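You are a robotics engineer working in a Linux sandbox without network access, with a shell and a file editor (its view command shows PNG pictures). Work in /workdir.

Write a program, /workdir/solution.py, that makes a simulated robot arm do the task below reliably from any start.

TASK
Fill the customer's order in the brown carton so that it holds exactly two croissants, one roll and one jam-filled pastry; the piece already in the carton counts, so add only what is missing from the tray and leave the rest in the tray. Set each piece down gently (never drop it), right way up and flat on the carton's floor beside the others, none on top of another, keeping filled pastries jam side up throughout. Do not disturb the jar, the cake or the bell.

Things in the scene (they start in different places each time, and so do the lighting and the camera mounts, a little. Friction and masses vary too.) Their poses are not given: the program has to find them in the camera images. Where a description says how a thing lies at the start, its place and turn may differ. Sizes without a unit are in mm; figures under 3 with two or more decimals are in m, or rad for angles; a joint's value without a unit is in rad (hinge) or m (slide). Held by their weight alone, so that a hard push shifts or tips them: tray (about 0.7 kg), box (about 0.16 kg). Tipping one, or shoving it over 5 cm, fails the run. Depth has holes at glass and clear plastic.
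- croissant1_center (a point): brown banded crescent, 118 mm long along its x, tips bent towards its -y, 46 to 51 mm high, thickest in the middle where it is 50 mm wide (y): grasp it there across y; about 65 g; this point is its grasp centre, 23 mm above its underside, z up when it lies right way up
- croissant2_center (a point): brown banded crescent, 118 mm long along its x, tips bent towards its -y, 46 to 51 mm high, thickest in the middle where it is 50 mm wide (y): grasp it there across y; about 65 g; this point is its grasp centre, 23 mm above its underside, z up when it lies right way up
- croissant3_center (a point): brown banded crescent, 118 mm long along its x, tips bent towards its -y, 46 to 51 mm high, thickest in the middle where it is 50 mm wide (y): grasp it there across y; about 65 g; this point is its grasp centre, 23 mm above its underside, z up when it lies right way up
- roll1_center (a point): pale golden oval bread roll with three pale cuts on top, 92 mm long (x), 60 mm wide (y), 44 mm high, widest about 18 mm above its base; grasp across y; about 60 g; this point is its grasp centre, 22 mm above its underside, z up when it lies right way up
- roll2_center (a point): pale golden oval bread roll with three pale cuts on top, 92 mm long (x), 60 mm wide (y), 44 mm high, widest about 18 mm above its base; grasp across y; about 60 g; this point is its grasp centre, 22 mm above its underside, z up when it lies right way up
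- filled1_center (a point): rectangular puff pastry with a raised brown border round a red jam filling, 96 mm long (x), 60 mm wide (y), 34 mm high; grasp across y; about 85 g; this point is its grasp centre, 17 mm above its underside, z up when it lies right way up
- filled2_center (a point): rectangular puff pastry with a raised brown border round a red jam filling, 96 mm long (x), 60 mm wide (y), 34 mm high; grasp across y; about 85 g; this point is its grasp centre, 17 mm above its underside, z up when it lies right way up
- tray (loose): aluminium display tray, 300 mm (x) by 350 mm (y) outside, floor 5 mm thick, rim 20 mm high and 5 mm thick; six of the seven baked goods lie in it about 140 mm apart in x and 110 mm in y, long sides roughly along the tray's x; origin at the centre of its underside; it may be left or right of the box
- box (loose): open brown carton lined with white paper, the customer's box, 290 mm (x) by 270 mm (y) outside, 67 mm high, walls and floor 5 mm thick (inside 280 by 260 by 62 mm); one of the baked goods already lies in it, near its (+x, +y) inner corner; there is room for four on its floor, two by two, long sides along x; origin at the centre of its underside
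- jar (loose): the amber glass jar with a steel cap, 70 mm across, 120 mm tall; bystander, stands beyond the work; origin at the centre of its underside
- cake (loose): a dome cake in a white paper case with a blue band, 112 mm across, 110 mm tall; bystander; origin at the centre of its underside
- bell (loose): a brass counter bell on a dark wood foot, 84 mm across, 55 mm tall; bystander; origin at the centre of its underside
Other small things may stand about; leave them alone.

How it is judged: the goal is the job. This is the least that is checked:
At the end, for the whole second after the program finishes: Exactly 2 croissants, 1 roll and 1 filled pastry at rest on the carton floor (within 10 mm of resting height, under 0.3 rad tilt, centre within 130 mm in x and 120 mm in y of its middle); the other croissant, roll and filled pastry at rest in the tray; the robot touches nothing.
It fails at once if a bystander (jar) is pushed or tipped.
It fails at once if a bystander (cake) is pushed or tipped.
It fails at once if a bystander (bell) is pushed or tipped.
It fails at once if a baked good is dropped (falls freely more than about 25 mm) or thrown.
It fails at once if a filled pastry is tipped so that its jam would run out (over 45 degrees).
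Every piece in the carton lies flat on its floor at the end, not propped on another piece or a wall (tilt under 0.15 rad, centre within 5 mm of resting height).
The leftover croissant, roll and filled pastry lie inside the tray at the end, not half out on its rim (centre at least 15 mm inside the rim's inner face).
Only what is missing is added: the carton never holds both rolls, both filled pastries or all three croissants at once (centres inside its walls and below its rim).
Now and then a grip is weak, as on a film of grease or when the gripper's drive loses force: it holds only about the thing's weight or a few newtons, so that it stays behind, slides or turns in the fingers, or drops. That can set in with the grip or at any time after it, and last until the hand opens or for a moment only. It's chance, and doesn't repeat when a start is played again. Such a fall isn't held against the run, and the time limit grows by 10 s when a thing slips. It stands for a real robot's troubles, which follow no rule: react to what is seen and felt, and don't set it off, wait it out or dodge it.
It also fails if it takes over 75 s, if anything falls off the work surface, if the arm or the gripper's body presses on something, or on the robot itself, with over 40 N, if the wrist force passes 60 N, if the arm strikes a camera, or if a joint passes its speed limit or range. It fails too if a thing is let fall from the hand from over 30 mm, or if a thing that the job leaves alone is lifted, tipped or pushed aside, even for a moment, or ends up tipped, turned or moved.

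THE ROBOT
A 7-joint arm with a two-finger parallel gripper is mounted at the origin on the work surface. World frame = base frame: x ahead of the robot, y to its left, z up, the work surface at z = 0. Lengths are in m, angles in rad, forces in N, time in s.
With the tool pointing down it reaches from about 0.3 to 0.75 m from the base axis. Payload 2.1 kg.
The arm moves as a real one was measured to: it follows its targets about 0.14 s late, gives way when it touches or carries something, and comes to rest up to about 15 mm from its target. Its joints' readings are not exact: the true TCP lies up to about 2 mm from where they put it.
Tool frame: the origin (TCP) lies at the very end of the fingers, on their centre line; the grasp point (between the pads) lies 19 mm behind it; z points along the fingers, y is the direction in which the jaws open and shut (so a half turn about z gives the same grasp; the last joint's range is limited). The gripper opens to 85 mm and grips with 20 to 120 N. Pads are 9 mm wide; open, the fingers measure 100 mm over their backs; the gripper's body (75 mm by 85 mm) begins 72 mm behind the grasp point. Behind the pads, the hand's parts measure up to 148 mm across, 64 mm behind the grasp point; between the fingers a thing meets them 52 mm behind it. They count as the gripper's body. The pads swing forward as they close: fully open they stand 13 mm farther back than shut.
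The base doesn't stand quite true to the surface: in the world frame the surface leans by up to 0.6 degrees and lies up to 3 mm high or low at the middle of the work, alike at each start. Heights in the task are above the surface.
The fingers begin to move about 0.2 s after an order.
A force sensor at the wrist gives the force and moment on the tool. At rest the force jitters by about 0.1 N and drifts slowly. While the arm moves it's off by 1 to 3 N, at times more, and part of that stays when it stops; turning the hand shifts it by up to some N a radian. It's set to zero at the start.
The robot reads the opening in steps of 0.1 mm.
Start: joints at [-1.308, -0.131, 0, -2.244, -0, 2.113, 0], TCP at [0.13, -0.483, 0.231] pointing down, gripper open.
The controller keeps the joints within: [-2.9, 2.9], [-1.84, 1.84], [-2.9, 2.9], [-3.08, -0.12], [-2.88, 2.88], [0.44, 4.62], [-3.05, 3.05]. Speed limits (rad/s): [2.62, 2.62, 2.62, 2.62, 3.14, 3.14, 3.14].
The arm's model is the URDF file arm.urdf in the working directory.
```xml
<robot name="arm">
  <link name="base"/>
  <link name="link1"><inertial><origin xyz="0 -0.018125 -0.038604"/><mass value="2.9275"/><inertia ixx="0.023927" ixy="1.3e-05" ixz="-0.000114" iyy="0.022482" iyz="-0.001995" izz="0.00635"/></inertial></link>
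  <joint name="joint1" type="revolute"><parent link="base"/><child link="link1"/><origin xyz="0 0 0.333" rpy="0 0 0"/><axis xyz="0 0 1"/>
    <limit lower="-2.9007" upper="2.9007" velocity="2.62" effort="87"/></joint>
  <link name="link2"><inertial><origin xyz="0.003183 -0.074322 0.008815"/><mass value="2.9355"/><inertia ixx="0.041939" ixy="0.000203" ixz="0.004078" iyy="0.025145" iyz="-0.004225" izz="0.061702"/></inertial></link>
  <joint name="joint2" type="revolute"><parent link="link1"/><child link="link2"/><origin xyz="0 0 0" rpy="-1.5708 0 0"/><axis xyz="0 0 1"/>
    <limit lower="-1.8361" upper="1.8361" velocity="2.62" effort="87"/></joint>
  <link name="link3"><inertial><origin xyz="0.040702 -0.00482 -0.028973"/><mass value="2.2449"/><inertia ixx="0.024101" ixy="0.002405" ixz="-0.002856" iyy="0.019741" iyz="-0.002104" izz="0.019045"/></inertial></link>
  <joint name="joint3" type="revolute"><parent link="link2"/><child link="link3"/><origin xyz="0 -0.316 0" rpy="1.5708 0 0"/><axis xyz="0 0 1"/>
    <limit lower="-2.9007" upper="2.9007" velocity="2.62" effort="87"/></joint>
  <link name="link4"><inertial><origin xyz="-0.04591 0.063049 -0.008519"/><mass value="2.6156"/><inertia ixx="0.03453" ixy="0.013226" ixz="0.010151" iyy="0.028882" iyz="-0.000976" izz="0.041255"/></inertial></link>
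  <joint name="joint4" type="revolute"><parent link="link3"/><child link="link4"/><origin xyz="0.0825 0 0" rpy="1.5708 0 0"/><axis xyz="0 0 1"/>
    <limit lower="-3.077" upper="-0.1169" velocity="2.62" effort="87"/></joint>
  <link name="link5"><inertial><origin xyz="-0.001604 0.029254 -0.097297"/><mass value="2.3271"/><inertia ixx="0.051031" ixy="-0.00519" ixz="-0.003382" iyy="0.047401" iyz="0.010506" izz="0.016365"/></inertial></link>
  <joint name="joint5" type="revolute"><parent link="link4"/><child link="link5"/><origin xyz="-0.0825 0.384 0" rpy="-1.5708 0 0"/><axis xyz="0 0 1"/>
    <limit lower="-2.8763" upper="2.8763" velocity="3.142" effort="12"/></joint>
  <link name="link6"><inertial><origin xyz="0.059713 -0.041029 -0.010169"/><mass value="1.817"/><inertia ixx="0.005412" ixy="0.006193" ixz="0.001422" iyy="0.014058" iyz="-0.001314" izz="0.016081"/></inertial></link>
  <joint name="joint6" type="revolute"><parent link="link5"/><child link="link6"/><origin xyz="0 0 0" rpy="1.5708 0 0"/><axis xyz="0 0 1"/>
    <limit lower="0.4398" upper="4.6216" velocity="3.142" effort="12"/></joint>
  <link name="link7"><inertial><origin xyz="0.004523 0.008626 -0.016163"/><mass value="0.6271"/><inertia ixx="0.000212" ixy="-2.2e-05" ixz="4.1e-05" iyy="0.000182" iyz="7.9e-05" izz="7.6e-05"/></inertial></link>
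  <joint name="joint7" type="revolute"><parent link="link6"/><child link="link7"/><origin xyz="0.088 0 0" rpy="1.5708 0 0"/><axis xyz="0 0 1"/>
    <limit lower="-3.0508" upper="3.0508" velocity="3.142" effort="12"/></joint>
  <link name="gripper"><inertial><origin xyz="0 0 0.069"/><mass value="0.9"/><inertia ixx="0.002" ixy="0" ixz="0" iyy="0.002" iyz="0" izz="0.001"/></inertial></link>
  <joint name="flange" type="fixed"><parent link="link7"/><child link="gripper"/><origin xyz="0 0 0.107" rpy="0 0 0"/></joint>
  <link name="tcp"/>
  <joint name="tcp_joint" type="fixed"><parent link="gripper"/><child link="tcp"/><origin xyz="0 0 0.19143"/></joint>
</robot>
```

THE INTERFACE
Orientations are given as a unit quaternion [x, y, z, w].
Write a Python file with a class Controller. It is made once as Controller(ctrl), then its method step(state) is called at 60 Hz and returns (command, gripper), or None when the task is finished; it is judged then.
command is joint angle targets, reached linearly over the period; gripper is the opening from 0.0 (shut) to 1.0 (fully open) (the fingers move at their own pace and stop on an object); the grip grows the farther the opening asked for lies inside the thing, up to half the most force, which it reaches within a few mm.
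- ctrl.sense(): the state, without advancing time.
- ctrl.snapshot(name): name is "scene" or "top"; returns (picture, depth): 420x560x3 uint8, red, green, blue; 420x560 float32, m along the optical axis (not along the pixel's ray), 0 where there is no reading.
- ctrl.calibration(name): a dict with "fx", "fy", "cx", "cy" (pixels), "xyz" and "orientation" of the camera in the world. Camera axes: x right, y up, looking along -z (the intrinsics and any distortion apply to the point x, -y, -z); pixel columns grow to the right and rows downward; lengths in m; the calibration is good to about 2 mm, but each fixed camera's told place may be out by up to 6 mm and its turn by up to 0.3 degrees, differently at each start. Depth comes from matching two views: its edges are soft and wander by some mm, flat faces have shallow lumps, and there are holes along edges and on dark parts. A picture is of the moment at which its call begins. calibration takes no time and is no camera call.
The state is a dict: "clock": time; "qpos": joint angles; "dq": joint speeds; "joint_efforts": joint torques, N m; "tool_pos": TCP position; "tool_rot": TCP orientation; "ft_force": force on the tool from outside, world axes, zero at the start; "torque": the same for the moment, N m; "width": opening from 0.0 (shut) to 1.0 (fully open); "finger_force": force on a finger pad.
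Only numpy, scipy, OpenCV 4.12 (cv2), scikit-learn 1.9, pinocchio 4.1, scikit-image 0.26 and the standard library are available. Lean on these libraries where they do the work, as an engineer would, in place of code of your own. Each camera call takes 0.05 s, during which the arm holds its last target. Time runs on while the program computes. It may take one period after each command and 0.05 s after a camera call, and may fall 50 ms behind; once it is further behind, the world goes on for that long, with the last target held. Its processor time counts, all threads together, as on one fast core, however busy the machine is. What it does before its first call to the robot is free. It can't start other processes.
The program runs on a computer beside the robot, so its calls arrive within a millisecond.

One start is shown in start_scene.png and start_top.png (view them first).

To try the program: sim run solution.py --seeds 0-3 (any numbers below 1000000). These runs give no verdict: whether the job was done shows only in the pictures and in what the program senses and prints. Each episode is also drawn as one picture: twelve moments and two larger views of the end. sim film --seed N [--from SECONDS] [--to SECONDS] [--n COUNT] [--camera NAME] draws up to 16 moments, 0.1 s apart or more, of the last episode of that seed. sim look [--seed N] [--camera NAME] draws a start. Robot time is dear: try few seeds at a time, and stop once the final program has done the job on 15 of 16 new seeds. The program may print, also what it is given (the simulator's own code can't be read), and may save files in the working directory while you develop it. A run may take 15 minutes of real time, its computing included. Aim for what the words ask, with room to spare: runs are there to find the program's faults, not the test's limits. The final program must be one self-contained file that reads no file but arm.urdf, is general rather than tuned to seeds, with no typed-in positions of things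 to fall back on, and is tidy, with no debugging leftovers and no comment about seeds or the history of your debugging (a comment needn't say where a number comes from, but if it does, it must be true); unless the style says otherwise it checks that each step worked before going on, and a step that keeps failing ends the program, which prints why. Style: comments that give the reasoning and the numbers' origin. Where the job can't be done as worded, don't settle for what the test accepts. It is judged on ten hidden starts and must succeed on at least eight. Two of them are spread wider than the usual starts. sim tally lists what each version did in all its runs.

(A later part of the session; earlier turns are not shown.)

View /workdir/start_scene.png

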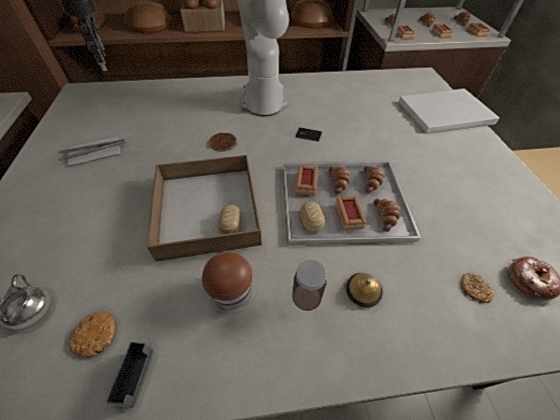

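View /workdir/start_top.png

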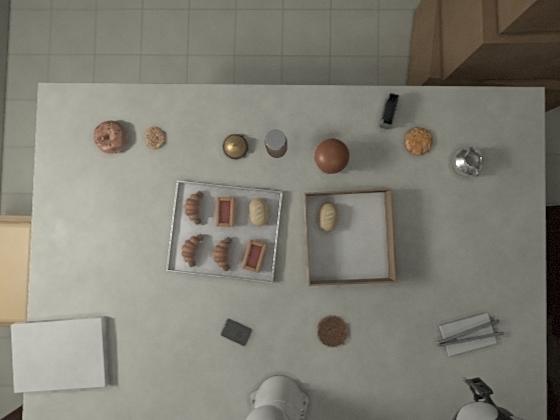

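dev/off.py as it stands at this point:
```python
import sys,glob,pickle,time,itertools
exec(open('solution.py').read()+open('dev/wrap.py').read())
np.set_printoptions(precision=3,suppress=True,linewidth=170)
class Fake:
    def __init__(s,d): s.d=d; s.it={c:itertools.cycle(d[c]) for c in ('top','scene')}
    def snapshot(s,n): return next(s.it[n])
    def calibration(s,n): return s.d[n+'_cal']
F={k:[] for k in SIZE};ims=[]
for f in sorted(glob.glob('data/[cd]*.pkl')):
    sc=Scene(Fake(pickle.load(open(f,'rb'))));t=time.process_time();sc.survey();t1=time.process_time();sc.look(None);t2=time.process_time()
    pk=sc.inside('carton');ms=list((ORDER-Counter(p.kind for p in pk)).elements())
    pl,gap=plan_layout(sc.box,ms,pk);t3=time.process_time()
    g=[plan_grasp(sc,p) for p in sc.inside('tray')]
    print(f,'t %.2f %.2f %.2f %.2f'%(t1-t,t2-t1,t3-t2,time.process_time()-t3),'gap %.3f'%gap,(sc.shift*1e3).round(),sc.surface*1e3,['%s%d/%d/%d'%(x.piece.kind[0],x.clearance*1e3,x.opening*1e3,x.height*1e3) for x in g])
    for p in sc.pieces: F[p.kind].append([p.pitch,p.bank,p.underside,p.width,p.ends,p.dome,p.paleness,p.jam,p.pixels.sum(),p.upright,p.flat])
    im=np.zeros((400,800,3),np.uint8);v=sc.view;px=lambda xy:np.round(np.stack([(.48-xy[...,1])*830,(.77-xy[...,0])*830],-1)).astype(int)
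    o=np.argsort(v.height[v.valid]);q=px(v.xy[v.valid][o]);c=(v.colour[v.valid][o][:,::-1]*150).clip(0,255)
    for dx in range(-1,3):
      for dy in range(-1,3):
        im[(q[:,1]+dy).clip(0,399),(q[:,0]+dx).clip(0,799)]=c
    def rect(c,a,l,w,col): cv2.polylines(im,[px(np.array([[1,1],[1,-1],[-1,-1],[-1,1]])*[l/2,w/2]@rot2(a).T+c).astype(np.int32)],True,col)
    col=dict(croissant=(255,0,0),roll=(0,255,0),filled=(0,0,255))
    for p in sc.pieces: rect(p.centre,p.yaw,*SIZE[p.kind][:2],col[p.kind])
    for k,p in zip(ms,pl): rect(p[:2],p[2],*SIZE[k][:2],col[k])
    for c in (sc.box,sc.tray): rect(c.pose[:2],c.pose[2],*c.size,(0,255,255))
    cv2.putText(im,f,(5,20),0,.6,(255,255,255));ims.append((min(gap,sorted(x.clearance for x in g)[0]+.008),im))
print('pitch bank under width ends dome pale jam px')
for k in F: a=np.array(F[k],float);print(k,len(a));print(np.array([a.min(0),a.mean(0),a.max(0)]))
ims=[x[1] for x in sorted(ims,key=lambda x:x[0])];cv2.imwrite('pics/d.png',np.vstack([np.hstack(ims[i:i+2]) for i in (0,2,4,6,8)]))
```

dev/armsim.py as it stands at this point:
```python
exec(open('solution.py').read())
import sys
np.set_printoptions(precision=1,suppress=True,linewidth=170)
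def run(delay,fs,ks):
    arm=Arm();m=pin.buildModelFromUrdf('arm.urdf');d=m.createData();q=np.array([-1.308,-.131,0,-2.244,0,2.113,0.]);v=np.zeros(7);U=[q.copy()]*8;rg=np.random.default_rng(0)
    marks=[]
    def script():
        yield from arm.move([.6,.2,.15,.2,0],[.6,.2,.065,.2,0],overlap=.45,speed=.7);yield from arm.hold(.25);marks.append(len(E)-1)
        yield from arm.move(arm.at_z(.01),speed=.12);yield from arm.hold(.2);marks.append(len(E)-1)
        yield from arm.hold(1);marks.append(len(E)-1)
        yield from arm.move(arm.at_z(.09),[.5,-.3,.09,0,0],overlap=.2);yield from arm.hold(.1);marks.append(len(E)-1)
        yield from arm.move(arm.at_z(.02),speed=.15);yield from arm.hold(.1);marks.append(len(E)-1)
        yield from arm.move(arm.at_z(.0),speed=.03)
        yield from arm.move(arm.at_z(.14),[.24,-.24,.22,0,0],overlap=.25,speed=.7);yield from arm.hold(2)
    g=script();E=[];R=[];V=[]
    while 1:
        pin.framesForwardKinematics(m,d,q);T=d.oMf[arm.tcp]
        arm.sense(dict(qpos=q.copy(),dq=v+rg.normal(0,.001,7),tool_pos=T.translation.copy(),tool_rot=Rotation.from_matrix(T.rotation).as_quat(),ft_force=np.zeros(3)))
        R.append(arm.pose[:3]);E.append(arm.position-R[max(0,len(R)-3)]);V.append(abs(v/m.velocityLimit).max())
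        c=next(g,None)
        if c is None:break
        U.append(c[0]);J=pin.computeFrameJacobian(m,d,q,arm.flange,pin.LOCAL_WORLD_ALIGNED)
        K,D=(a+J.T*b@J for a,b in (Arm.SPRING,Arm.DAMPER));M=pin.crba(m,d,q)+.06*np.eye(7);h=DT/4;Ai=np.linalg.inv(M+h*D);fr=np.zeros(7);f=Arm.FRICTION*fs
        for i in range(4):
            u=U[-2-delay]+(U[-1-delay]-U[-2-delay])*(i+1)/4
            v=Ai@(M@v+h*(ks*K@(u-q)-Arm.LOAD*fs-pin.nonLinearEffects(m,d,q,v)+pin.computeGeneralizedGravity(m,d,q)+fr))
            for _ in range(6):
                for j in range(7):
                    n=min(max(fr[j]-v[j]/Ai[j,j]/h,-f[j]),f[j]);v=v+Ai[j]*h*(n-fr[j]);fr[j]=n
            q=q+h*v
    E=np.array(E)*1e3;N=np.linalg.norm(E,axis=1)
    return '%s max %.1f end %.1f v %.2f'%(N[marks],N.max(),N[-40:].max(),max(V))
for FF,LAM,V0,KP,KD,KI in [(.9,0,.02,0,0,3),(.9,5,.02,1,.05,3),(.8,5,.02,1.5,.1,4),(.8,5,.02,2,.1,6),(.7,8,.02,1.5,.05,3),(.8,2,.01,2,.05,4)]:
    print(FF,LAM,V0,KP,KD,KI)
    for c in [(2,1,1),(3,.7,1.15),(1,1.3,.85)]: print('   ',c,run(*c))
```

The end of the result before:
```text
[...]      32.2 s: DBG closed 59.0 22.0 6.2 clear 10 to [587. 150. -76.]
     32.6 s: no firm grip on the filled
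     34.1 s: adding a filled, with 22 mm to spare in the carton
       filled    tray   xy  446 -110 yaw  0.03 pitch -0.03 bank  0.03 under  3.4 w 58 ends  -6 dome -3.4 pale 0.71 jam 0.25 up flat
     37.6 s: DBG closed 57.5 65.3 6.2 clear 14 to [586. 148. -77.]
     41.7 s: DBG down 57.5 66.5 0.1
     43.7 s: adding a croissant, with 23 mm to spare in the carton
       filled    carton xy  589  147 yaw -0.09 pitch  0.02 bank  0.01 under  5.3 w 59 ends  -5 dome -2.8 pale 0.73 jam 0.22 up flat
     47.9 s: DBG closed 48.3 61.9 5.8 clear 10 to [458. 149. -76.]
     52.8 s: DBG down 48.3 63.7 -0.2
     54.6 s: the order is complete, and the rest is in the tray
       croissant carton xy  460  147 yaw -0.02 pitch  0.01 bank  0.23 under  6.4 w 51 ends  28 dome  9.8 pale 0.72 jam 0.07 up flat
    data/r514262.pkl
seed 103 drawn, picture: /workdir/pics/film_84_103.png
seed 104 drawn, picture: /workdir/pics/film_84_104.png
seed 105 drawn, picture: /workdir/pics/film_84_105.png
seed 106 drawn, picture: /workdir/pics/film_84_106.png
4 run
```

```bash
cd /workdir; cat > dev/reach.py <<'E'
exec(open('dev/off.py').read().split("F={k")[0])
out=[]
for f in sorted(glob.glob('data/[cd]*.pkl')):
    sc=Scene(Fake(pickle.load(open(f,'rb'))));sc.survey()
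    pk=sc.inside('carton');ms=list((ORDER-Counter(p.kind for p in pk)).elements())
    pl,gap=plan_layout(sc.box,ms,pk);r=[np.linalg.norm(p[:2]) for p in pl];q=[np.linalg.norm(p.centre) for p in sc.inside('tray')]
    tall=max(tallest_on_way(sc,p,x[:2]) for p in sc.inside('tray') for x in pl)
    out.append((round(max(r),3),round(min(r),3),round(max(q),3),round(min(q),3),round(tall,3),f))
A=np.array([o[:5] for o in out]);print(A.min(0),A.max(0));print(*sorted(out)[-5:],sep='\n');print(sorted(out,key=lambda o:o[2])[-3:])
E
OMP_NUM_THREADS=1 python dev/reach.py
python - <<'E'
s=open('dev/armsim.py').read()
a=s.index('        yield from arm.move([.6,.2,.15');b=s.index('    g=script()')
s=s[:a]+'''        P=RR*np.array([.87,-.5])
        yield from arm.move([.45,.2,.15,0,0],[.45,.2,.095,0,0],overlap=.45);yield from arm.settle()
        yield from arm.move([*P,.095,0,0],speed=.45);yield from arm.settle();marks.append(len(E)-1)
        yield from arm.move(arm.at_z(.01),speed=.11);yield from arm.settle();marks.append(len(E)-1)
        yield from arm.move(arm.at_z(.15),[.21,-.27,.22,0,0],overlap=.25);yield from arm.settle()
        yield from arm.move([*P,.147,0,0],[*P,.067,0,0],overlap=.45);yield from arm.settle();marks.append(len(E)-1);print(arm.state['qpos'])
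'''+s[b:s.index('for FF,LAM')]+'''for RR in (.3,.75,.78,.80,.82): print(RR,run(2,1,1))
'''
open('dev/armsim2.py','w').write(s)
E
OMP_NUM_THREADS=1 python dev/armsim2.py
```

```text
[0.542 0.413 0.623 0.432 0.067] [0.761 0.592 0.718 0.544 0.067]
(np.float64(0.739), np.float64(0.572), np.float64(0.706), np.float64(0.534), np.float64(0.067), 'data/d51_524900.pkl')
(np.float64(0.741), np.float64(0.58), np.float64(0.703), np.float64(0.544), np.float64(0.067), 'data/d39_529234.pkl')
(np.float64(0.754), np.float64(0.582), np.float64(0.69), np.float64(0.506), np.float64(0.067), 'data/d65_511353.pkl')
(np.float64(0.757), np.float64(0.589), np.float64(0.697), np.float64(0.522), np.float64(0.067), 'data/d42_511213.pkl')
(np.float64(0.761), np.float64(0.592), np.float64(0.69), np.float64(0.534), np.float64(0.067), 'data/d35_545949.pkl')
[(np.float64(0.59), np.float64(0.432), np.float64(0.717), np.float64(0.476), np.float64(0.067), 'data/d23_540662.pkl'), (np.float64(0.709), np.float64(0.552), np.float64(0.717), np.float64(0.51), np.float64(0.067), 'data/d30_545498.pkl'), (np.float64(0.563), np.float64(0.433), np.float64(0.718), np.float64(0.474), np.float64(0.067), 'data/d19_527670.pkl')]
Traceback (most recent call last):
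  File "/workdir/dev/armsim2.py", line 32, in <module>
    for RR in (.3,.75,.78,.80,.82): print(RR,run(2,1,1))
                                             ~~~^^^^^^^
  File "/workdir/dev/armsim2.py", line 17, in run
    arm.sense(dict(qpos=q.copy(),dq=v+rg.normal(0,.001,7),tool_pos=T.translation.copy(),tool_rot=Rotation.from_matrix(T.rotation).as_quat(),ft_force=np.zeros(3)))
    ~~~~~~~~~^^^^^^^^^^^^^^^^^^^^^^^^^^^^^^^^^^^^^^^^^^^^^^^^^^^^^^^^^^^^^^^^^^^^^^^^^^^^^^^^^^^^^^^^^^^^^^^^^^^^^^^^^^^^^^^^^^^^^^^^^^^^^^^^^^^^^^^^^^^^^^^^^^^^^
  File "<string>", line 558, in sense
KeyError: 'torque'
```

```bash
cd /workdir; sed -i 's/ft_force=np.zeros(3)/ft_force=np.zeros(3),torque=np.zeros(3),finger_force=0./' dev/armsim2.py; OMP_NUM_THREADS=1 python dev/armsim2.py; sed -i '/DBG/d' solution.py; cat solution.py
```

```text
[-0.5 -0.4  0.  -3.   0.   2.6 -0.5]
0.3 [22.  37.6 34.8] max 40.2 end 37.4 v 0.72
[-0.5  0.8  0.  -1.3 -0.   2.1 -0.5]
0.75 [0.8 0.7 1.2] max 102.2 end 77.5 v 0.77
[-0.5  1.   0.  -1.  -0.   2.  -0.5]
0.78 [0.6 0.9 0.7] max 178.7 end 114.3 v 0.82
[-0.5  1.4 -0.  -0.2 -0.   1.7 -0.5]
0.8 [ 0.4  0.9 29.3] max 557.8 end 388.5 v 1.46
[-0.5  1.1  0.  -0.9  0.   2.  -0.5]
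0.82 [23.9 19.1 55.5] max 411.2 end 242.3 v 1.10
"""Fill the carton with two croissants, one roll and one jam-filled pastry.

The program repeats one cycle: look from above with the arm drawn back, decide on the one
move that is needed next, and make it by feel.  Every move is checked by the next look, so a
piece that slipped is simply found again, wherever it has come to lie.

Lengths are in m, angles in rad, forces in N.  "Height" is always above the work surface.
"""
from collections import Counter, deque
from dataclasses import dataclass
from itertools import product

import cv2
import numpy as np
import pinocchio as pin
from scipy import ndimage
from scipy.optimize import least_squares, linear_sum_assignment
from scipy.spatial.transform import Rotation
from scipy.special import logsumexp
from skimage.segmentation import watershed
from sklearn.mixture import GaussianMixture

# ---- The things, from the task's description ------------------------------------------------
ORDER = Counter(croissant=2, roll=1, filled=1)
STOCK = Counter(croissant=3, roll=2, filled=2)
SIZE = {"croissant": (0.118, 0.050, 0.049),      # length, width at the grasp, height
        "roll": (0.092, 0.060, 0.044),
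        "filled": (0.096, 0.060, 0.034)}
# Seen from above, as half length, half width and corner radius.  In the top view a croissant's
# tips reach 30 mm to the side of its grasp centre.
OUTLINE = {"croissant": (0.059, 0.030, 0.010), "roll": (0.046, 0.030, 0.024),
           "filled": (0.048, 0.030, 0.004)}
FLOOR = WALL = 0.005                             # thickness, alike for tray and carton
BOX_SIZE, BOX_HEIGHT = np.array([0.290, 0.270]), 0.067
TRAY_SIZE, TRAY_HEIGHT = np.array([0.300, 0.350]), 0.020

# ---- The robot, from the task's description -------------------------------------------------
DT = 1 / 60
STROKE = 0.085                                   # full opening of the jaws
RELEASE = 0.012                                  # opened by this to let go, sparing neighbours
# The part of the surface that is searched: the arm's reach and a container's half size more.
AREA_LOW, AREA_HIGH = np.array([0.15, -0.65]), np.array([0.92, 0.65])


class Failure(Exception):
    """A step that cannot be made to work; the message says why."""


def rot2(angle):
    c, s = np.cos(angle), np.sin(angle)
    return np.array([[c, -s], [s, c]])


def half_turn(angle):
    """The same axis direction, within +-90 degrees."""
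    return (angle + np.pi / 2) % np.pi - np.pi / 2


# =============================================================================================
# Seeing
# =============================================================================================
class View:
    """What one camera sees, per pixel: place on the surface, height above it, and colour."""

    def __init__(self, ctrl, name, plane=None, shift=(0.0, 0.0)):
        # One frame's depth jitters by 2.4 mm (measured, top camera); four frames halve that.
        pictures, depths = zip(*(ctrl.snapshot(name) for _ in range(4)))
        readings = np.count_nonzero(depths, axis=0)
        depth = np.sum(depths, axis=0) / np.maximum(readings, 1)
        cal = ctrl.calibration(name)
        row, col = np.indices(depth.shape)
        rays = np.stack([(col - cal["cx"]) / cal["fx"], (cal["cy"] - row) / cal["fy"],
                         -np.ones(depth.shape)], axis=-1)
        turn = Rotation.from_quat(cal["orientation"]).as_matrix()
        points = (rays * depth[..., None]) @ turn.T + cal["xyz"]
        xy, z = points[..., :2], points[..., 2]
        self.valid = (readings > 0) & np.all((xy > AREA_LOW) & (xy < AREA_HIGH), axis=-1)
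        self.plane = self._fit_plane(points[self.valid][::7]) if plane is None else plane
        self.height = np.where(self.valid, z - xy @ self.plane[:2] - self.plane[2], 0.0)
        self.xy = xy + shift
        # The surface is near grey, so dividing by its colour takes out the lighting's tint.
        picture = np.mean(pictures, axis=0, dtype=np.float32) + 1.0
        bare = self.valid & (np.abs(self.height) < 0.003)
        self.colour = picture / np.median(picture[bare][::7], axis=0)

    @staticmethod
    def _fit_plane(points):
        """(a, b, c) of the surface z = a x + b y + c; a narrowing band sheds all that lies on it."""
        design = np.column_stack([points[:, :2], np.ones(len(points))])
        plane = np.zeros(3)
        for band in (0.020, 0.010, 0.005, 0.003, 0.003, 0.003):
            near = np.abs(points[:, 2] - design @ plane) < band
            plane = np.linalg.lstsq(design[near], points[near, 2], rcond=None)[0]
        return plane

    def between(self, low, high):
        return self.valid & (self.height > low) & (self.height < high)


class Container:
    """The tray or the carton: a rectangle of known size, located by the top of its rim."""
    CELL = 0.008

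    def __init__(self, name, size, rim_height):
        self.name, self.size, self.rim_height = name, size, rim_height
        self.pose = None                         # x, y, yaw
        # Search patterns: reward the outline and punish the strips beside it, so that a solid
        # thing of the rim's height does not match.
        grid = np.stack(np.mgrid[-32:33, -32:33], axis=-1) * self.CELL
        self.patterns = []
        for yaw in np.radians(np.arange(-88, 92, 4)):
            off = np.abs(self.outside(grid, (0.0, 0.0, yaw)))
            pattern = (off < 0.008) - 0.5 * ((off > 0.016) & (off < 0.032))
            self.patterns.append((yaw, pattern.astype(np.float32)))

    def local(self, xy, pose=None):
        pose = self.pose if pose is None else pose
        return (xy - pose[:2]) @ rot2(pose[2])

    def world(self, local):
        return local @ rot2(self.pose[2]).T + self.pose[:2]

    def outside(self, xy, pose=None):
        """Distance outwards from the rim's centre line; negative inside."""
        beyond = np.abs(self.local(xy, pose)) - (self.size - WALL) / 2
        return np.maximum(beyond[..., 0], beyond[..., 1])

    def rim_model(self):
        """Points (x, y, height) along both top edges of the rim, about 1 mm apart."""
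        side = np.linspace(-1, 1, 300)
        square = np.vstack([np.column_stack(pair) for end in (-np.ones(300), np.ones(300))
                            for pair in ((side, end), (end, side))])
        xy = self.world(np.vstack([square * (self.size / 2 - inset) for inset in (0, WALL)]))
        return np.column_stack([xy, np.full(len(xy), self.rim_height)])

    def rim_points(self, view):
        # Soft depth edges make a thin rim read up to about a third lower than it is.
        low = max(0.6 * self.rim_height, self.rim_height - 0.012)
        return view.xy[view.between(low, self.rim_height + 0.006)]

    def search(self, points):
        """A rough pose, with nothing known beforehand."""
        grid = np.zeros(((AREA_HIGH - AREA_LOW) / self.CELL).astype(int) + 2, np.float32)
        grid[tuple(np.round((points - AREA_LOW) / self.CELL).astype(int).T)] = 1.0
        found = []
        for yaw, pattern in self.patterns:
            score = cv2.filter2D(grid, -1, pattern, borderType=cv2.BORDER_CONSTANT)
            cell = np.unravel_index(score.argmax(), score.shape)
            found.append((score[cell], *(AREA_LOW + self.CELL * np.array(cell)), yaw))
        return np.array(max(found)[1:])

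    def fit(self, points, pose):
        """The exact pose, from a rough one."""
        for band in (0.025, 0.012):
            near = points[np.abs(self.outside(points, pose)) < band]
            if len(near) < 100:                  # a whole rim gives several hundred pixels
                raise Failure(f"the {self.name}'s rim is not to be seen")
            pose = least_squares(lambda p: self.outside(near, p), pose,
                                 loss="cauchy", f_scale=0.004, xtol=1e-4).x
        return pose


@dataclass(eq=False)
class Piece:
    pixels: np.ndarray          # its mask in the top view
    heights: np.ndarray         # of those pixels, when it was measured
    centre: np.ndarray          # x, y of the grasp centre
    yaw: float                  # of the long axis
    slope: float                # how the top rises along that axis
    tip_slope: float            # the same, from the heights of the two ends
    bank: float                 # how it rises from one long side to the other
    top: float                  # height of the top in the middle
    width: float                # seen across the middle
    ends: float                 # how far the two ends lie below the top
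    dome: float                 # how far the flanks lie below the top
    paleness: float             # green / red
    jam: float                  # how much redder the middle is than the rest
    kind: str = ""
    place: str = ""             # "carton", "tray" or "astray"
    moved: bool = False         # since the first look

    @classmethod
    def measure(cls, view, pixels):
        xy, height, colour = view.xy[pixels], view.height[pixels], view.colour[pixels]
        # Flanks that face the camera crowd many pixels onto one line.  Counting each cell of
        # the footprint once keeps them from pulling the centre towards the camera.
        _, cell, crowd = np.unique(np.round(xy / 0.006), axis=0, return_inverse=True,
                                   return_counts=True)
        weight = 1.0 / np.maximum(crowd[cell.ravel()], 3)
        centre = np.average(xy, axis=0, weights=weight)
        axis = np.linalg.eigh(np.cov(xy.T, aweights=weight))[1][:, 1]
        yaw = half_turn(np.arctan2(axis[1], axis[0]))
        along, across = ((xy - centre) @ rot2(yaw)).T
        # A crescent's middle lies beside its centroid, so the middle slice is centred by itself.
        middle = np.abs(along) <= max(0.012, np.sort(np.abs(along))[20])
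        left, right = np.percentile(across[middle], [3, 97])
        across = across - (left + right) / 2
        centre = centre + rot2(yaw) @ [0.0, (left + right) / 2]
        # A paraboloid through the core of the top gives its height, slopes and rounding.
        core = (np.abs(along) < 0.034) & (np.abs(across) < 0.018)
        a, b = along[core], across[core]
        fit = np.linalg.lstsq(np.column_stack([np.ones(len(a)), a, b, a * a, b * b]),
                              height[core], rcond=None)[0]
        back, front = np.percentile(along, [10, 90])
        tips = [np.percentile(height[end], 75) for end in (along <= back, along >= front)]
        sides = [np.percentile(height[side], 90) for side in
                 (across <= np.percentile(across, 30), across >= np.percentile(across, 70))]
        paleness = colour[:, 1] / colour[:, 0]
        return cls(pixels, height, centre, yaw, slope=np.arctan(fit[1]),
                   tip_slope=np.arctan2(tips[1] - tips[0], front - back),
                   bank=np.arctan2(sides[1] - sides[0], 0.8 * (right - left)),
                   top=fit[0], width=right - left, ends=fit[0] - np.mean(tips),
                   dome=-fit[4] * 0.018 ** 2, paleness=np.median(paleness),
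                   jam=np.median(paleness[~core]) - np.percentile(paleness[core], 35))

    def mismatch(self, kind):
        """How unlike a kind it looks.  The typical values were measured in top views."""
        typical = {"croissant": (0.74, 0.10, 0.028), "roll": (0.90, 0.02, 0.010),
                   "filled": (0.74, 0.25, -0.006)}[kind]
        seen = np.array([self.paleness, self.jam, self.ends])
        return np.sum(np.abs(seen - typical) / (0.04, 0.06, 0.012))

    @property
    def pitch(self):
        # A croissant's bands spoil the slope of its top, but its tips lie far apart.
        return self.tip_slope if self.kind == "croissant" else self.slope

    @property
    def section(self):
        """Its width and its thickness as it lies; on its side the two change places."""
        _, width, thickness = SIZE[self.kind]
        on_side = not self.upright and self.width < (width + thickness) / 2
        return (thickness, width) if on_side else (width, thickness)

    @property
    def underside(self):
        """Height of its underside in the middle."""
        jam_depth = 0.007 if self.kind == "filled" and self.upright else 0.0    # as measured
        return self.top + jam_depth - self.section[1]

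    @property
    def upright(self):
        # Each limit is about half the least that was measured on pieces lying right way up.
        if self.kind == "filled":
            return self.jam > 0.06
        if self.kind == "croissant":
            return self.ends > 0.015
        return self.dome > 0.002

    @property
    def flat(self):
        # Resting pieces were measured up to 3 mm high and 0.07 rad tilted; twice that is propped.
        return (self.underside < FLOOR + 0.006 and abs(self.pitch) < 0.14
                and (self.kind != "filled" or abs(self.bank) < 0.14))


class Scene:
    """The containers and the pieces, kept up to date from look to look."""

    def __init__(self, ctrl):
        self.ctrl = ctrl
        self.box = Container("carton", BOX_SIZE, BOX_HEIGHT)
        self.tray = Container("tray", TRAY_SIZE, TRAY_HEIGHT)
        self.pieces = []

    def survey(self):
        """The first look: find the containers and settle where the top camera really is."""
        top, side = View(self.ctrl, "top"), View(self.ctrl, "scene")
        offsets = []
        for container in (self.box, self.tray):
            points = container.rim_points(top)
            if container is self.tray:           # the carton's soft flanks would mimic a low rim
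                points = points[self.box.outside(points) > 0.012]
            container.pose = container.fit(points, container.search(points))
            offsets.append(container.fit(container.rim_points(side), container.pose)[:2]
                           - container.pose[:2])
        # The two cameras err independently and about equally, so the best guess lies midway.
        self.shift = np.mean(offsets, axis=0) / 2
        self.surface = (top.plane + side.plane) / 2
        top.xy += self.shift
        self.first = top
        self._update(top)
        self.box_start = self.box.pose[:2]
        if len(self.pieces) != STOCK.total():
            raise Failure(f"{len(self.pieces)} baked goods are seen, not {STOCK.total()}")

    def look(self, handled):
        """A later look.  The piece just `handled` is measured anew even if it has not moved."""
        self._update(View(self.ctrl, "top", self.first.plane, self.shift), handled)

    def correct(self, shift):
        """Take all that is seen to lie farther along by `shift`."""
        self.shift = self.shift + shift
< truncated lines 304-651 >
...peed and at an acceleration of
            # 5.77 distance / time^2, which is held to 1.8 m/s^2; the hand turns at 1.6 rad/s.
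            time = max(1.875 * distance / speed, np.sqrt(5.77 * distance / 1.8),
                       1.875 * np.abs(leg[3:]).max() / 1.6, overlap, 0.1)
            legs.append((end - overlap, time, leg))
            end += time - overlap
        t, pace, cut = 0.0, 1.0, False
        while t < end:
            cut = cut or bool(until and until())
            if cut:
                pace -= DT / max(brake, DT)
                if pace <= 0:
                    break
            t += pace * DT
            pose = start.copy()
            for begin, time, leg in legs:
                s = min(max((t - begin) / time, 0.0), 1.0)
                pose += leg * s ** 3 * (10 - 15 * s + 6 * s * s)
            yield self.command(pose)
        return cut

    def settle(self, tolerance=0.0015):
        yield from self.hold(0.1)
        yield from self.hold(0.6, lambda: np.linalg.norm(self.position - self.pose[:3]) < tolerance)

    def at_z(self, z):
        return np.array([*self.pose[:2], z, *self.pose[3:]])

    def lower(self, z, speed, force, unless=None):
        """Straight down to z; returns True if it met `force` on the way, and then stays there."""
        rest = self.force[2]
        stopped = yield from self.move(
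            self.at_z(min(z, self.pose[2])), speed=speed,
            until=lambda: self.force[2] - rest > force or (unless and unless()))
        if stopped:
            self.pose = self.at_z(self.position[2])
        return stopped

    def open(self, opening):
        self.jaws = min(opening, STROKE)
        opened = yield from self.hold(1.5, lambda: self.width > self.jaws - 0.002, yielding=True)
        if not opened:
            raise Failure("the jaws do not open")

    def close(self, width):
        """Grip a thing of this width with the full force.

        The pads swing down as they close, so they come slowly lest they knock it on the floor.
        They are sent 12 mm inside it: a few give the full force, the rest is for its give."""
        rest, waited = self.force[2], 0.0
        while waited < 0.3:                      # the fingers follow 0.2 s late
            if self.jaws > width - 0.012:
                self.jaws -= DT * (0.12 if self.jaws > width + 0.010 else 0.05)
            else:
                waited += DT
            # Should they come down on something, the hand rises so as not to drag it along.
            rise = 0.04 * DT if self.force[2] - rest > 4.0 else 0.0
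            yield self.command(self.at_z(self.pose[2] + rise), yielding=True)
        self.least_grip = self.state["finger_force"]

    def ease(self):
        """Back the jaws off until they only just hold."""
        self.jaws = self.width
        while self.state["finger_force"] > 30.0 and self.jaws < self.width + 0.004:
            self.jaws += 0.005 * DT              # it goes on for 0.2 s, which is 1 mm or 20 N
            yield self.command(self.pose, yielding=True)
        yield from self.hold(0.25, yielding=True)


# =============================================================================================
# The job
# =============================================================================================
class Controller:
    MAX_MOVES = 9               # three are needed; the time would not do for more than this
    MAX_FAULTS = 4              # in a row

    def __init__(self, ctrl):
        self.arm = Arm()
        self.scene = Scene(ctrl)
        self.script = self.run()

    def step(self, state):
        self.arm.sense(state)
        return next(self.script, None)

    def report(self, message):
        print(f"{self.arm.state['clock']:5.1f} s: {message}")

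    def run(self):
        try:
            self.scene.survey()
            moves = faults = 0
            while job := self.next_job():
                if moves == self.MAX_MOVES or faults == self.MAX_FAULTS:
                    raise Failure(f"not done after {moves} moves, of which the last {faults} failed")
                grasp, place = job
                if grasp.clearance < 0.0 and (shift := plan_slide(self.scene, grasp.piece)) is not None:
                    fault = yield from self.slide_carton(shift)
                elif grasp.clearance < -0.010:
                    raise Failure(f"there is no room for the fingers beside the {grasp.piece.kind}")
                else:
                    fault = yield from self.transfer(grasp, place)
                if fault:
                    self.report(fault)
                moves, faults = moves + 1, faults + 1 if fault else 0
                yield from self.withdraw()
                self.scene.look(grasp.piece)
            self.report("the order is complete, and the rest is in the tray")
        except Failure as failure:
            self.report(f"giving up: {failure}")

    # ---- Deciding ---------------------------------------------------------------------------
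    def next_job(self):
        """The next (grasp, place), or None when all is as it should be."""
        scene = self.scene
        missing, packed, misplaced = ORDER.copy(), [], scene.inside("astray")
        for piece in sorted(scene.inside("carton"), key=lambda p: p.moved):
            if missing[piece.kind] > 0 and (not piece.moved or (piece.upright and piece.flat)):
                missing[piece.kind] -= 1
                packed.append(piece)
            else:
                misplaced.append(piece)
        missing = list(missing.elements())

        if misplaced:
            return self.tidy_up(max(misplaced, key=lambda p: p.underside), missing, packed)
        if not missing:
            if len(scene.pieces) < STOCK.total():
                raise Failure("the carton is packed, but one of the other pieces is not to be seen")
            return None
        places, gap = plan_layout(scene.box, missing, packed)
        if gap < 0.005 and (job := self.make_room(missing, packed, gap)):
            return job
        if gap < -0.005:
            raise Failure("there is no room left in the carton")
        return self.add_piece(missing, places, gap)

    def add_piece(self, missing, places, gap):
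        scene = self.scene
        grasps = [plan_grasp(scene, p) for p in scene.inside("tray")
                  if p.kind in missing and p.upright]
        for kind in set(missing) - {grasp.piece.kind for grasp in grasps}:
            raise Failure(f"no {kind} lies right way up in the tray")

        def merit(job):
            # Room for the fingers counts most; then that a piece already handled is used, so the
            # leftovers stay untouched; then a short way, and the far places first, so that
            # little is carried over other pieces.
            grasp, place = job
            return (grasp.margin - 0.5 * (grasp.height - grasp.underside) + 0.005 * grasp.piece.moved
                    - 0.005 * np.linalg.norm(grasp.xy - scene.box.pose[:2])
                    + 0.010 * np.linalg.norm(place[:2] - scene.tray.pose[:2]))

        grasp, place = max(((grasp, place) for grasp in grasps
                            for kind, place in zip(missing, places) if kind == grasp.piece.kind),
                           key=merit)
        self.report(f"adding a {grasp.piece.kind}, with {1000 * gap:.0f} mm to spare in the carton")
        return grasp, place

    def tidy_up(self, piece, missing, packed):
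        """Deal with a piece that a slip has left propped up, overturned or outside.

        The hand cannot turn one over, so that goes back to the tray and its spare is used."""
        scene = self.scene
        if piece.upright and piece.kind in missing:
            target, kinds, present = scene.box, missing, packed
        else:
            target, kinds, present = scene.tray, [piece.kind], scene.inside("tray")
        places, _ = plan_layout(target, kinds, present)
        self.report(f"a {piece.kind} lies badly; putting it into the {target.name}")
        return plan_grasp(scene, piece), places[kinds.index(piece.kind)]

    def make_room(self, missing, packed, gap):
        """Shift a packed piece that is in the way; the customer's own only if nothing else fits."""
        for piece in sorted(packed, key=lambda p: not p.moved):
            if piece.moved or gap < 0.0:
                grasp = plan_grasp(self.scene, piece)
                places, better = plan_layout(self.scene.box, [piece.kind, *missing],
                                             [p for p in packed if p is not piece])
                if better > gap + 0.005 and grasp.clearance > 0.0:
                    self.report(f"shifting a {piece.kind} in the carton to make room")
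                    return grasp, places[0]
        return None

    # ---- Acting -----------------------------------------------------------------------------
    def transfer(self, grasp, place):
        """Pick a piece up and set it down at `place`; returns what went wrong, if anything."""
        arm, scene, piece = self.arm, self.scene, grasp.piece
        # Of the two equal grasps, take the one that keeps the last joint nearest mid-range.
        turn = half_turn(place[2] - piece.yaw)
        bearing = np.arctan2(grasp.xy[1] + place[1], grasp.xy[0] + place[0])
        yaw = bearing + half_turn(piece.yaw + turn / 2 - bearing) - turn / 2
        fault = yield from self.reach(grasp, yaw)
        if fault:
            return fault

        width = piece.section[0]
        yield from arm.close(width)
        held, empty, start = arm.width, arm.jaws, arm.pose
        below = arm.position[2] - scene.world_z(piece.centre, grasp.underside)

        # A sound grip reads 60 N throughout, and its width stays put to a few tenths of a mm.
        def weak():
            return arm.least_grip < 30.0 or arm.width < held - 0.001

        def lost():
            return arm.width < empty + 0.001

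        if weak():
            yield from arm.open(grasp.opening)
            return f"no firm grip on the {piece.kind}"

        # Carried low, 25 mm over the tallest thing on the way, so that a slip does least harm.
        tallest = max(tallest_on_way(scene, piece, place[:2]), grasp.underside)
        carry = scene.world_z(piece.centre, tallest + 0.025 + below)
        if (yield from arm.move([*grasp.xy, carry, yaw, 0.0], until=weak, brake=0.1)):
            yield from self.set_down(start[2], True, lost)
            yield from arm.open(grasp.opening)
            return f"the grip on the {piece.kind} gave way as it was lifted"

        # Once under way the place ahead is as near as any, so only a lost piece stops the move.
        yield from arm.move([*place[:2], carry, yaw + turn, 0.0], speed=0.45, until=lost, brake=0.2)
        if lost():
            return f"the {piece.kind} slipped out on the way"
        yield from arm.settle(0.002)
        yield from self.set_down(scene.world_z(place[:2], FLOOR + below), weak(), lost)
        fell = lost()
        yield from arm.open(max(width, held) + RELEASE)
        return f"the {piece.kind} slipped out over its place" if fell else None

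    def reach(self, grasp, yaw):
        """Bring the open jaws down round the piece; returns what went wrong, if anything."""
        arm, scene, piece = self.arm, self.scene, grasp.piece
        arm.jaws = grasp.opening
        pitch = grasp.pitch * np.cos(yaw - piece.yaw)
        hover = scene.world_z(piece.centre, max(piece.top + 0.010, BOX_HEIGHT))
        yield from arm.move([*grasp.xy, hover + 0.08, yaw, pitch], [*grasp.xy, hover, yaw, pitch],
                            overlap=0.45)
        yield from arm.settle()
        z = scene.world_z(piece.centre, grasp.height)
        rest = arm.moment
        # The force is off by up to 3 N in motion, so twice that counts as a touch.
        touched = yield from arm.lower(z, speed=0.11 if grasp.margin > 0.005 else 0.05, force=6.0)
        if touched and arm.position[2] > z + 0.008:
            # With nothing else near, a finger has landed on the piece itself, which then lies
            # farther to that side than the cameras say.  The moment tells which finger it was.
            if grasp.clearance > 0.004:
                along, across = rot2(yaw).T
                scene.correct(0.007 * np.sign((arm.moment - rest)[:2] @ along) * across)
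            return f"a finger met something as it came down by the {piece.kind}"
        yield from arm.settle()
        return None

    def set_down(self, z, careful, lost):
        """Lower the piece until it is felt to stand, which is expected with the TCP at z.

        One that has slid in the fingers arrives early, so if `careful` the whole way is slow."""
        arm = self.arm
        if not (yield from arm.lower(z + 0.007, 0.06 if careful else 0.11, 5.0, lost)):
            yield from arm.hold(0.15)            # lets the force reading calm down
            if not (yield from arm.lower(z - 0.020, 0.025, 2.5, lost)):
                raise Failure("no floor is felt under the piece, so it is not let go")
        # An early touch means that it hangs askew.  With the grip eased it turns flat between the
        # pads as the hand sinks, where it would topple if let go at once.
        if arm.position[2] > z + 0.005 and not lost():
            yield from arm.ease()
            yield from arm.lower(z + 0.001, 0.04, 6.0)

    def slide_carton(self, shift):
        """Draw the carton along by the middle of its leading wall, held loosely between the jaws."""
        arm, scene, box = self.arm, self.scene, self.scene.box
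        self.report("sliding the carton away from the piece that lies against it")
        ahead = shift / np.linalg.norm(shift)
        wall = box.world(ahead @ rot2(box.pose[2]) * (box.size - WALL) / 2)
        yaw = half_turn(np.arctan2(ahead[1], ahead[0]) + np.pi / 2)
        z = scene.world_z(wall, BOX_HEIGHT - 0.018)
        arm.jaws = 0.026
        yield from arm.move([*wall, z + 0.10, yaw, 0.0], [*wall, z + 0.03, yaw, 0.0], overlap=0.45)
        yield from arm.settle()
        if (yield from arm.lower(z, speed=0.06, force=6.0)):
            return "a finger met something as it came down by the carton's wall"
        rest = arm.force
        goal = wall + shift + ahead * (arm.jaws - WALL) / 2
        # Full, the carton weighs 4.5 N, so it cannot take 10 N to slide it.
        stuck = yield from arm.move([*goal, z, yaw, 0.0], speed=0.06,
                                    until=lambda: np.linalg.norm(arm.force - rest) > 10.0)
        yield from arm.move(arm.pose - [*(0.008 * ahead), 0, 0, 0])
        return "the carton does not slide" if stuck else None

    def withdraw(self):
        """Straight up, then back to where the arm hides none of the work from the top camera."""
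        arm = self.arm
        park = [0.21, np.copysign(0.27, arm.pose[1]), 0.22, 0.0, 0.0]
        yield from arm.move(arm.at_z(max(0.15, arm.pose[2])), park, overlap=0.25)
        yield from arm.settle(0.005)
```

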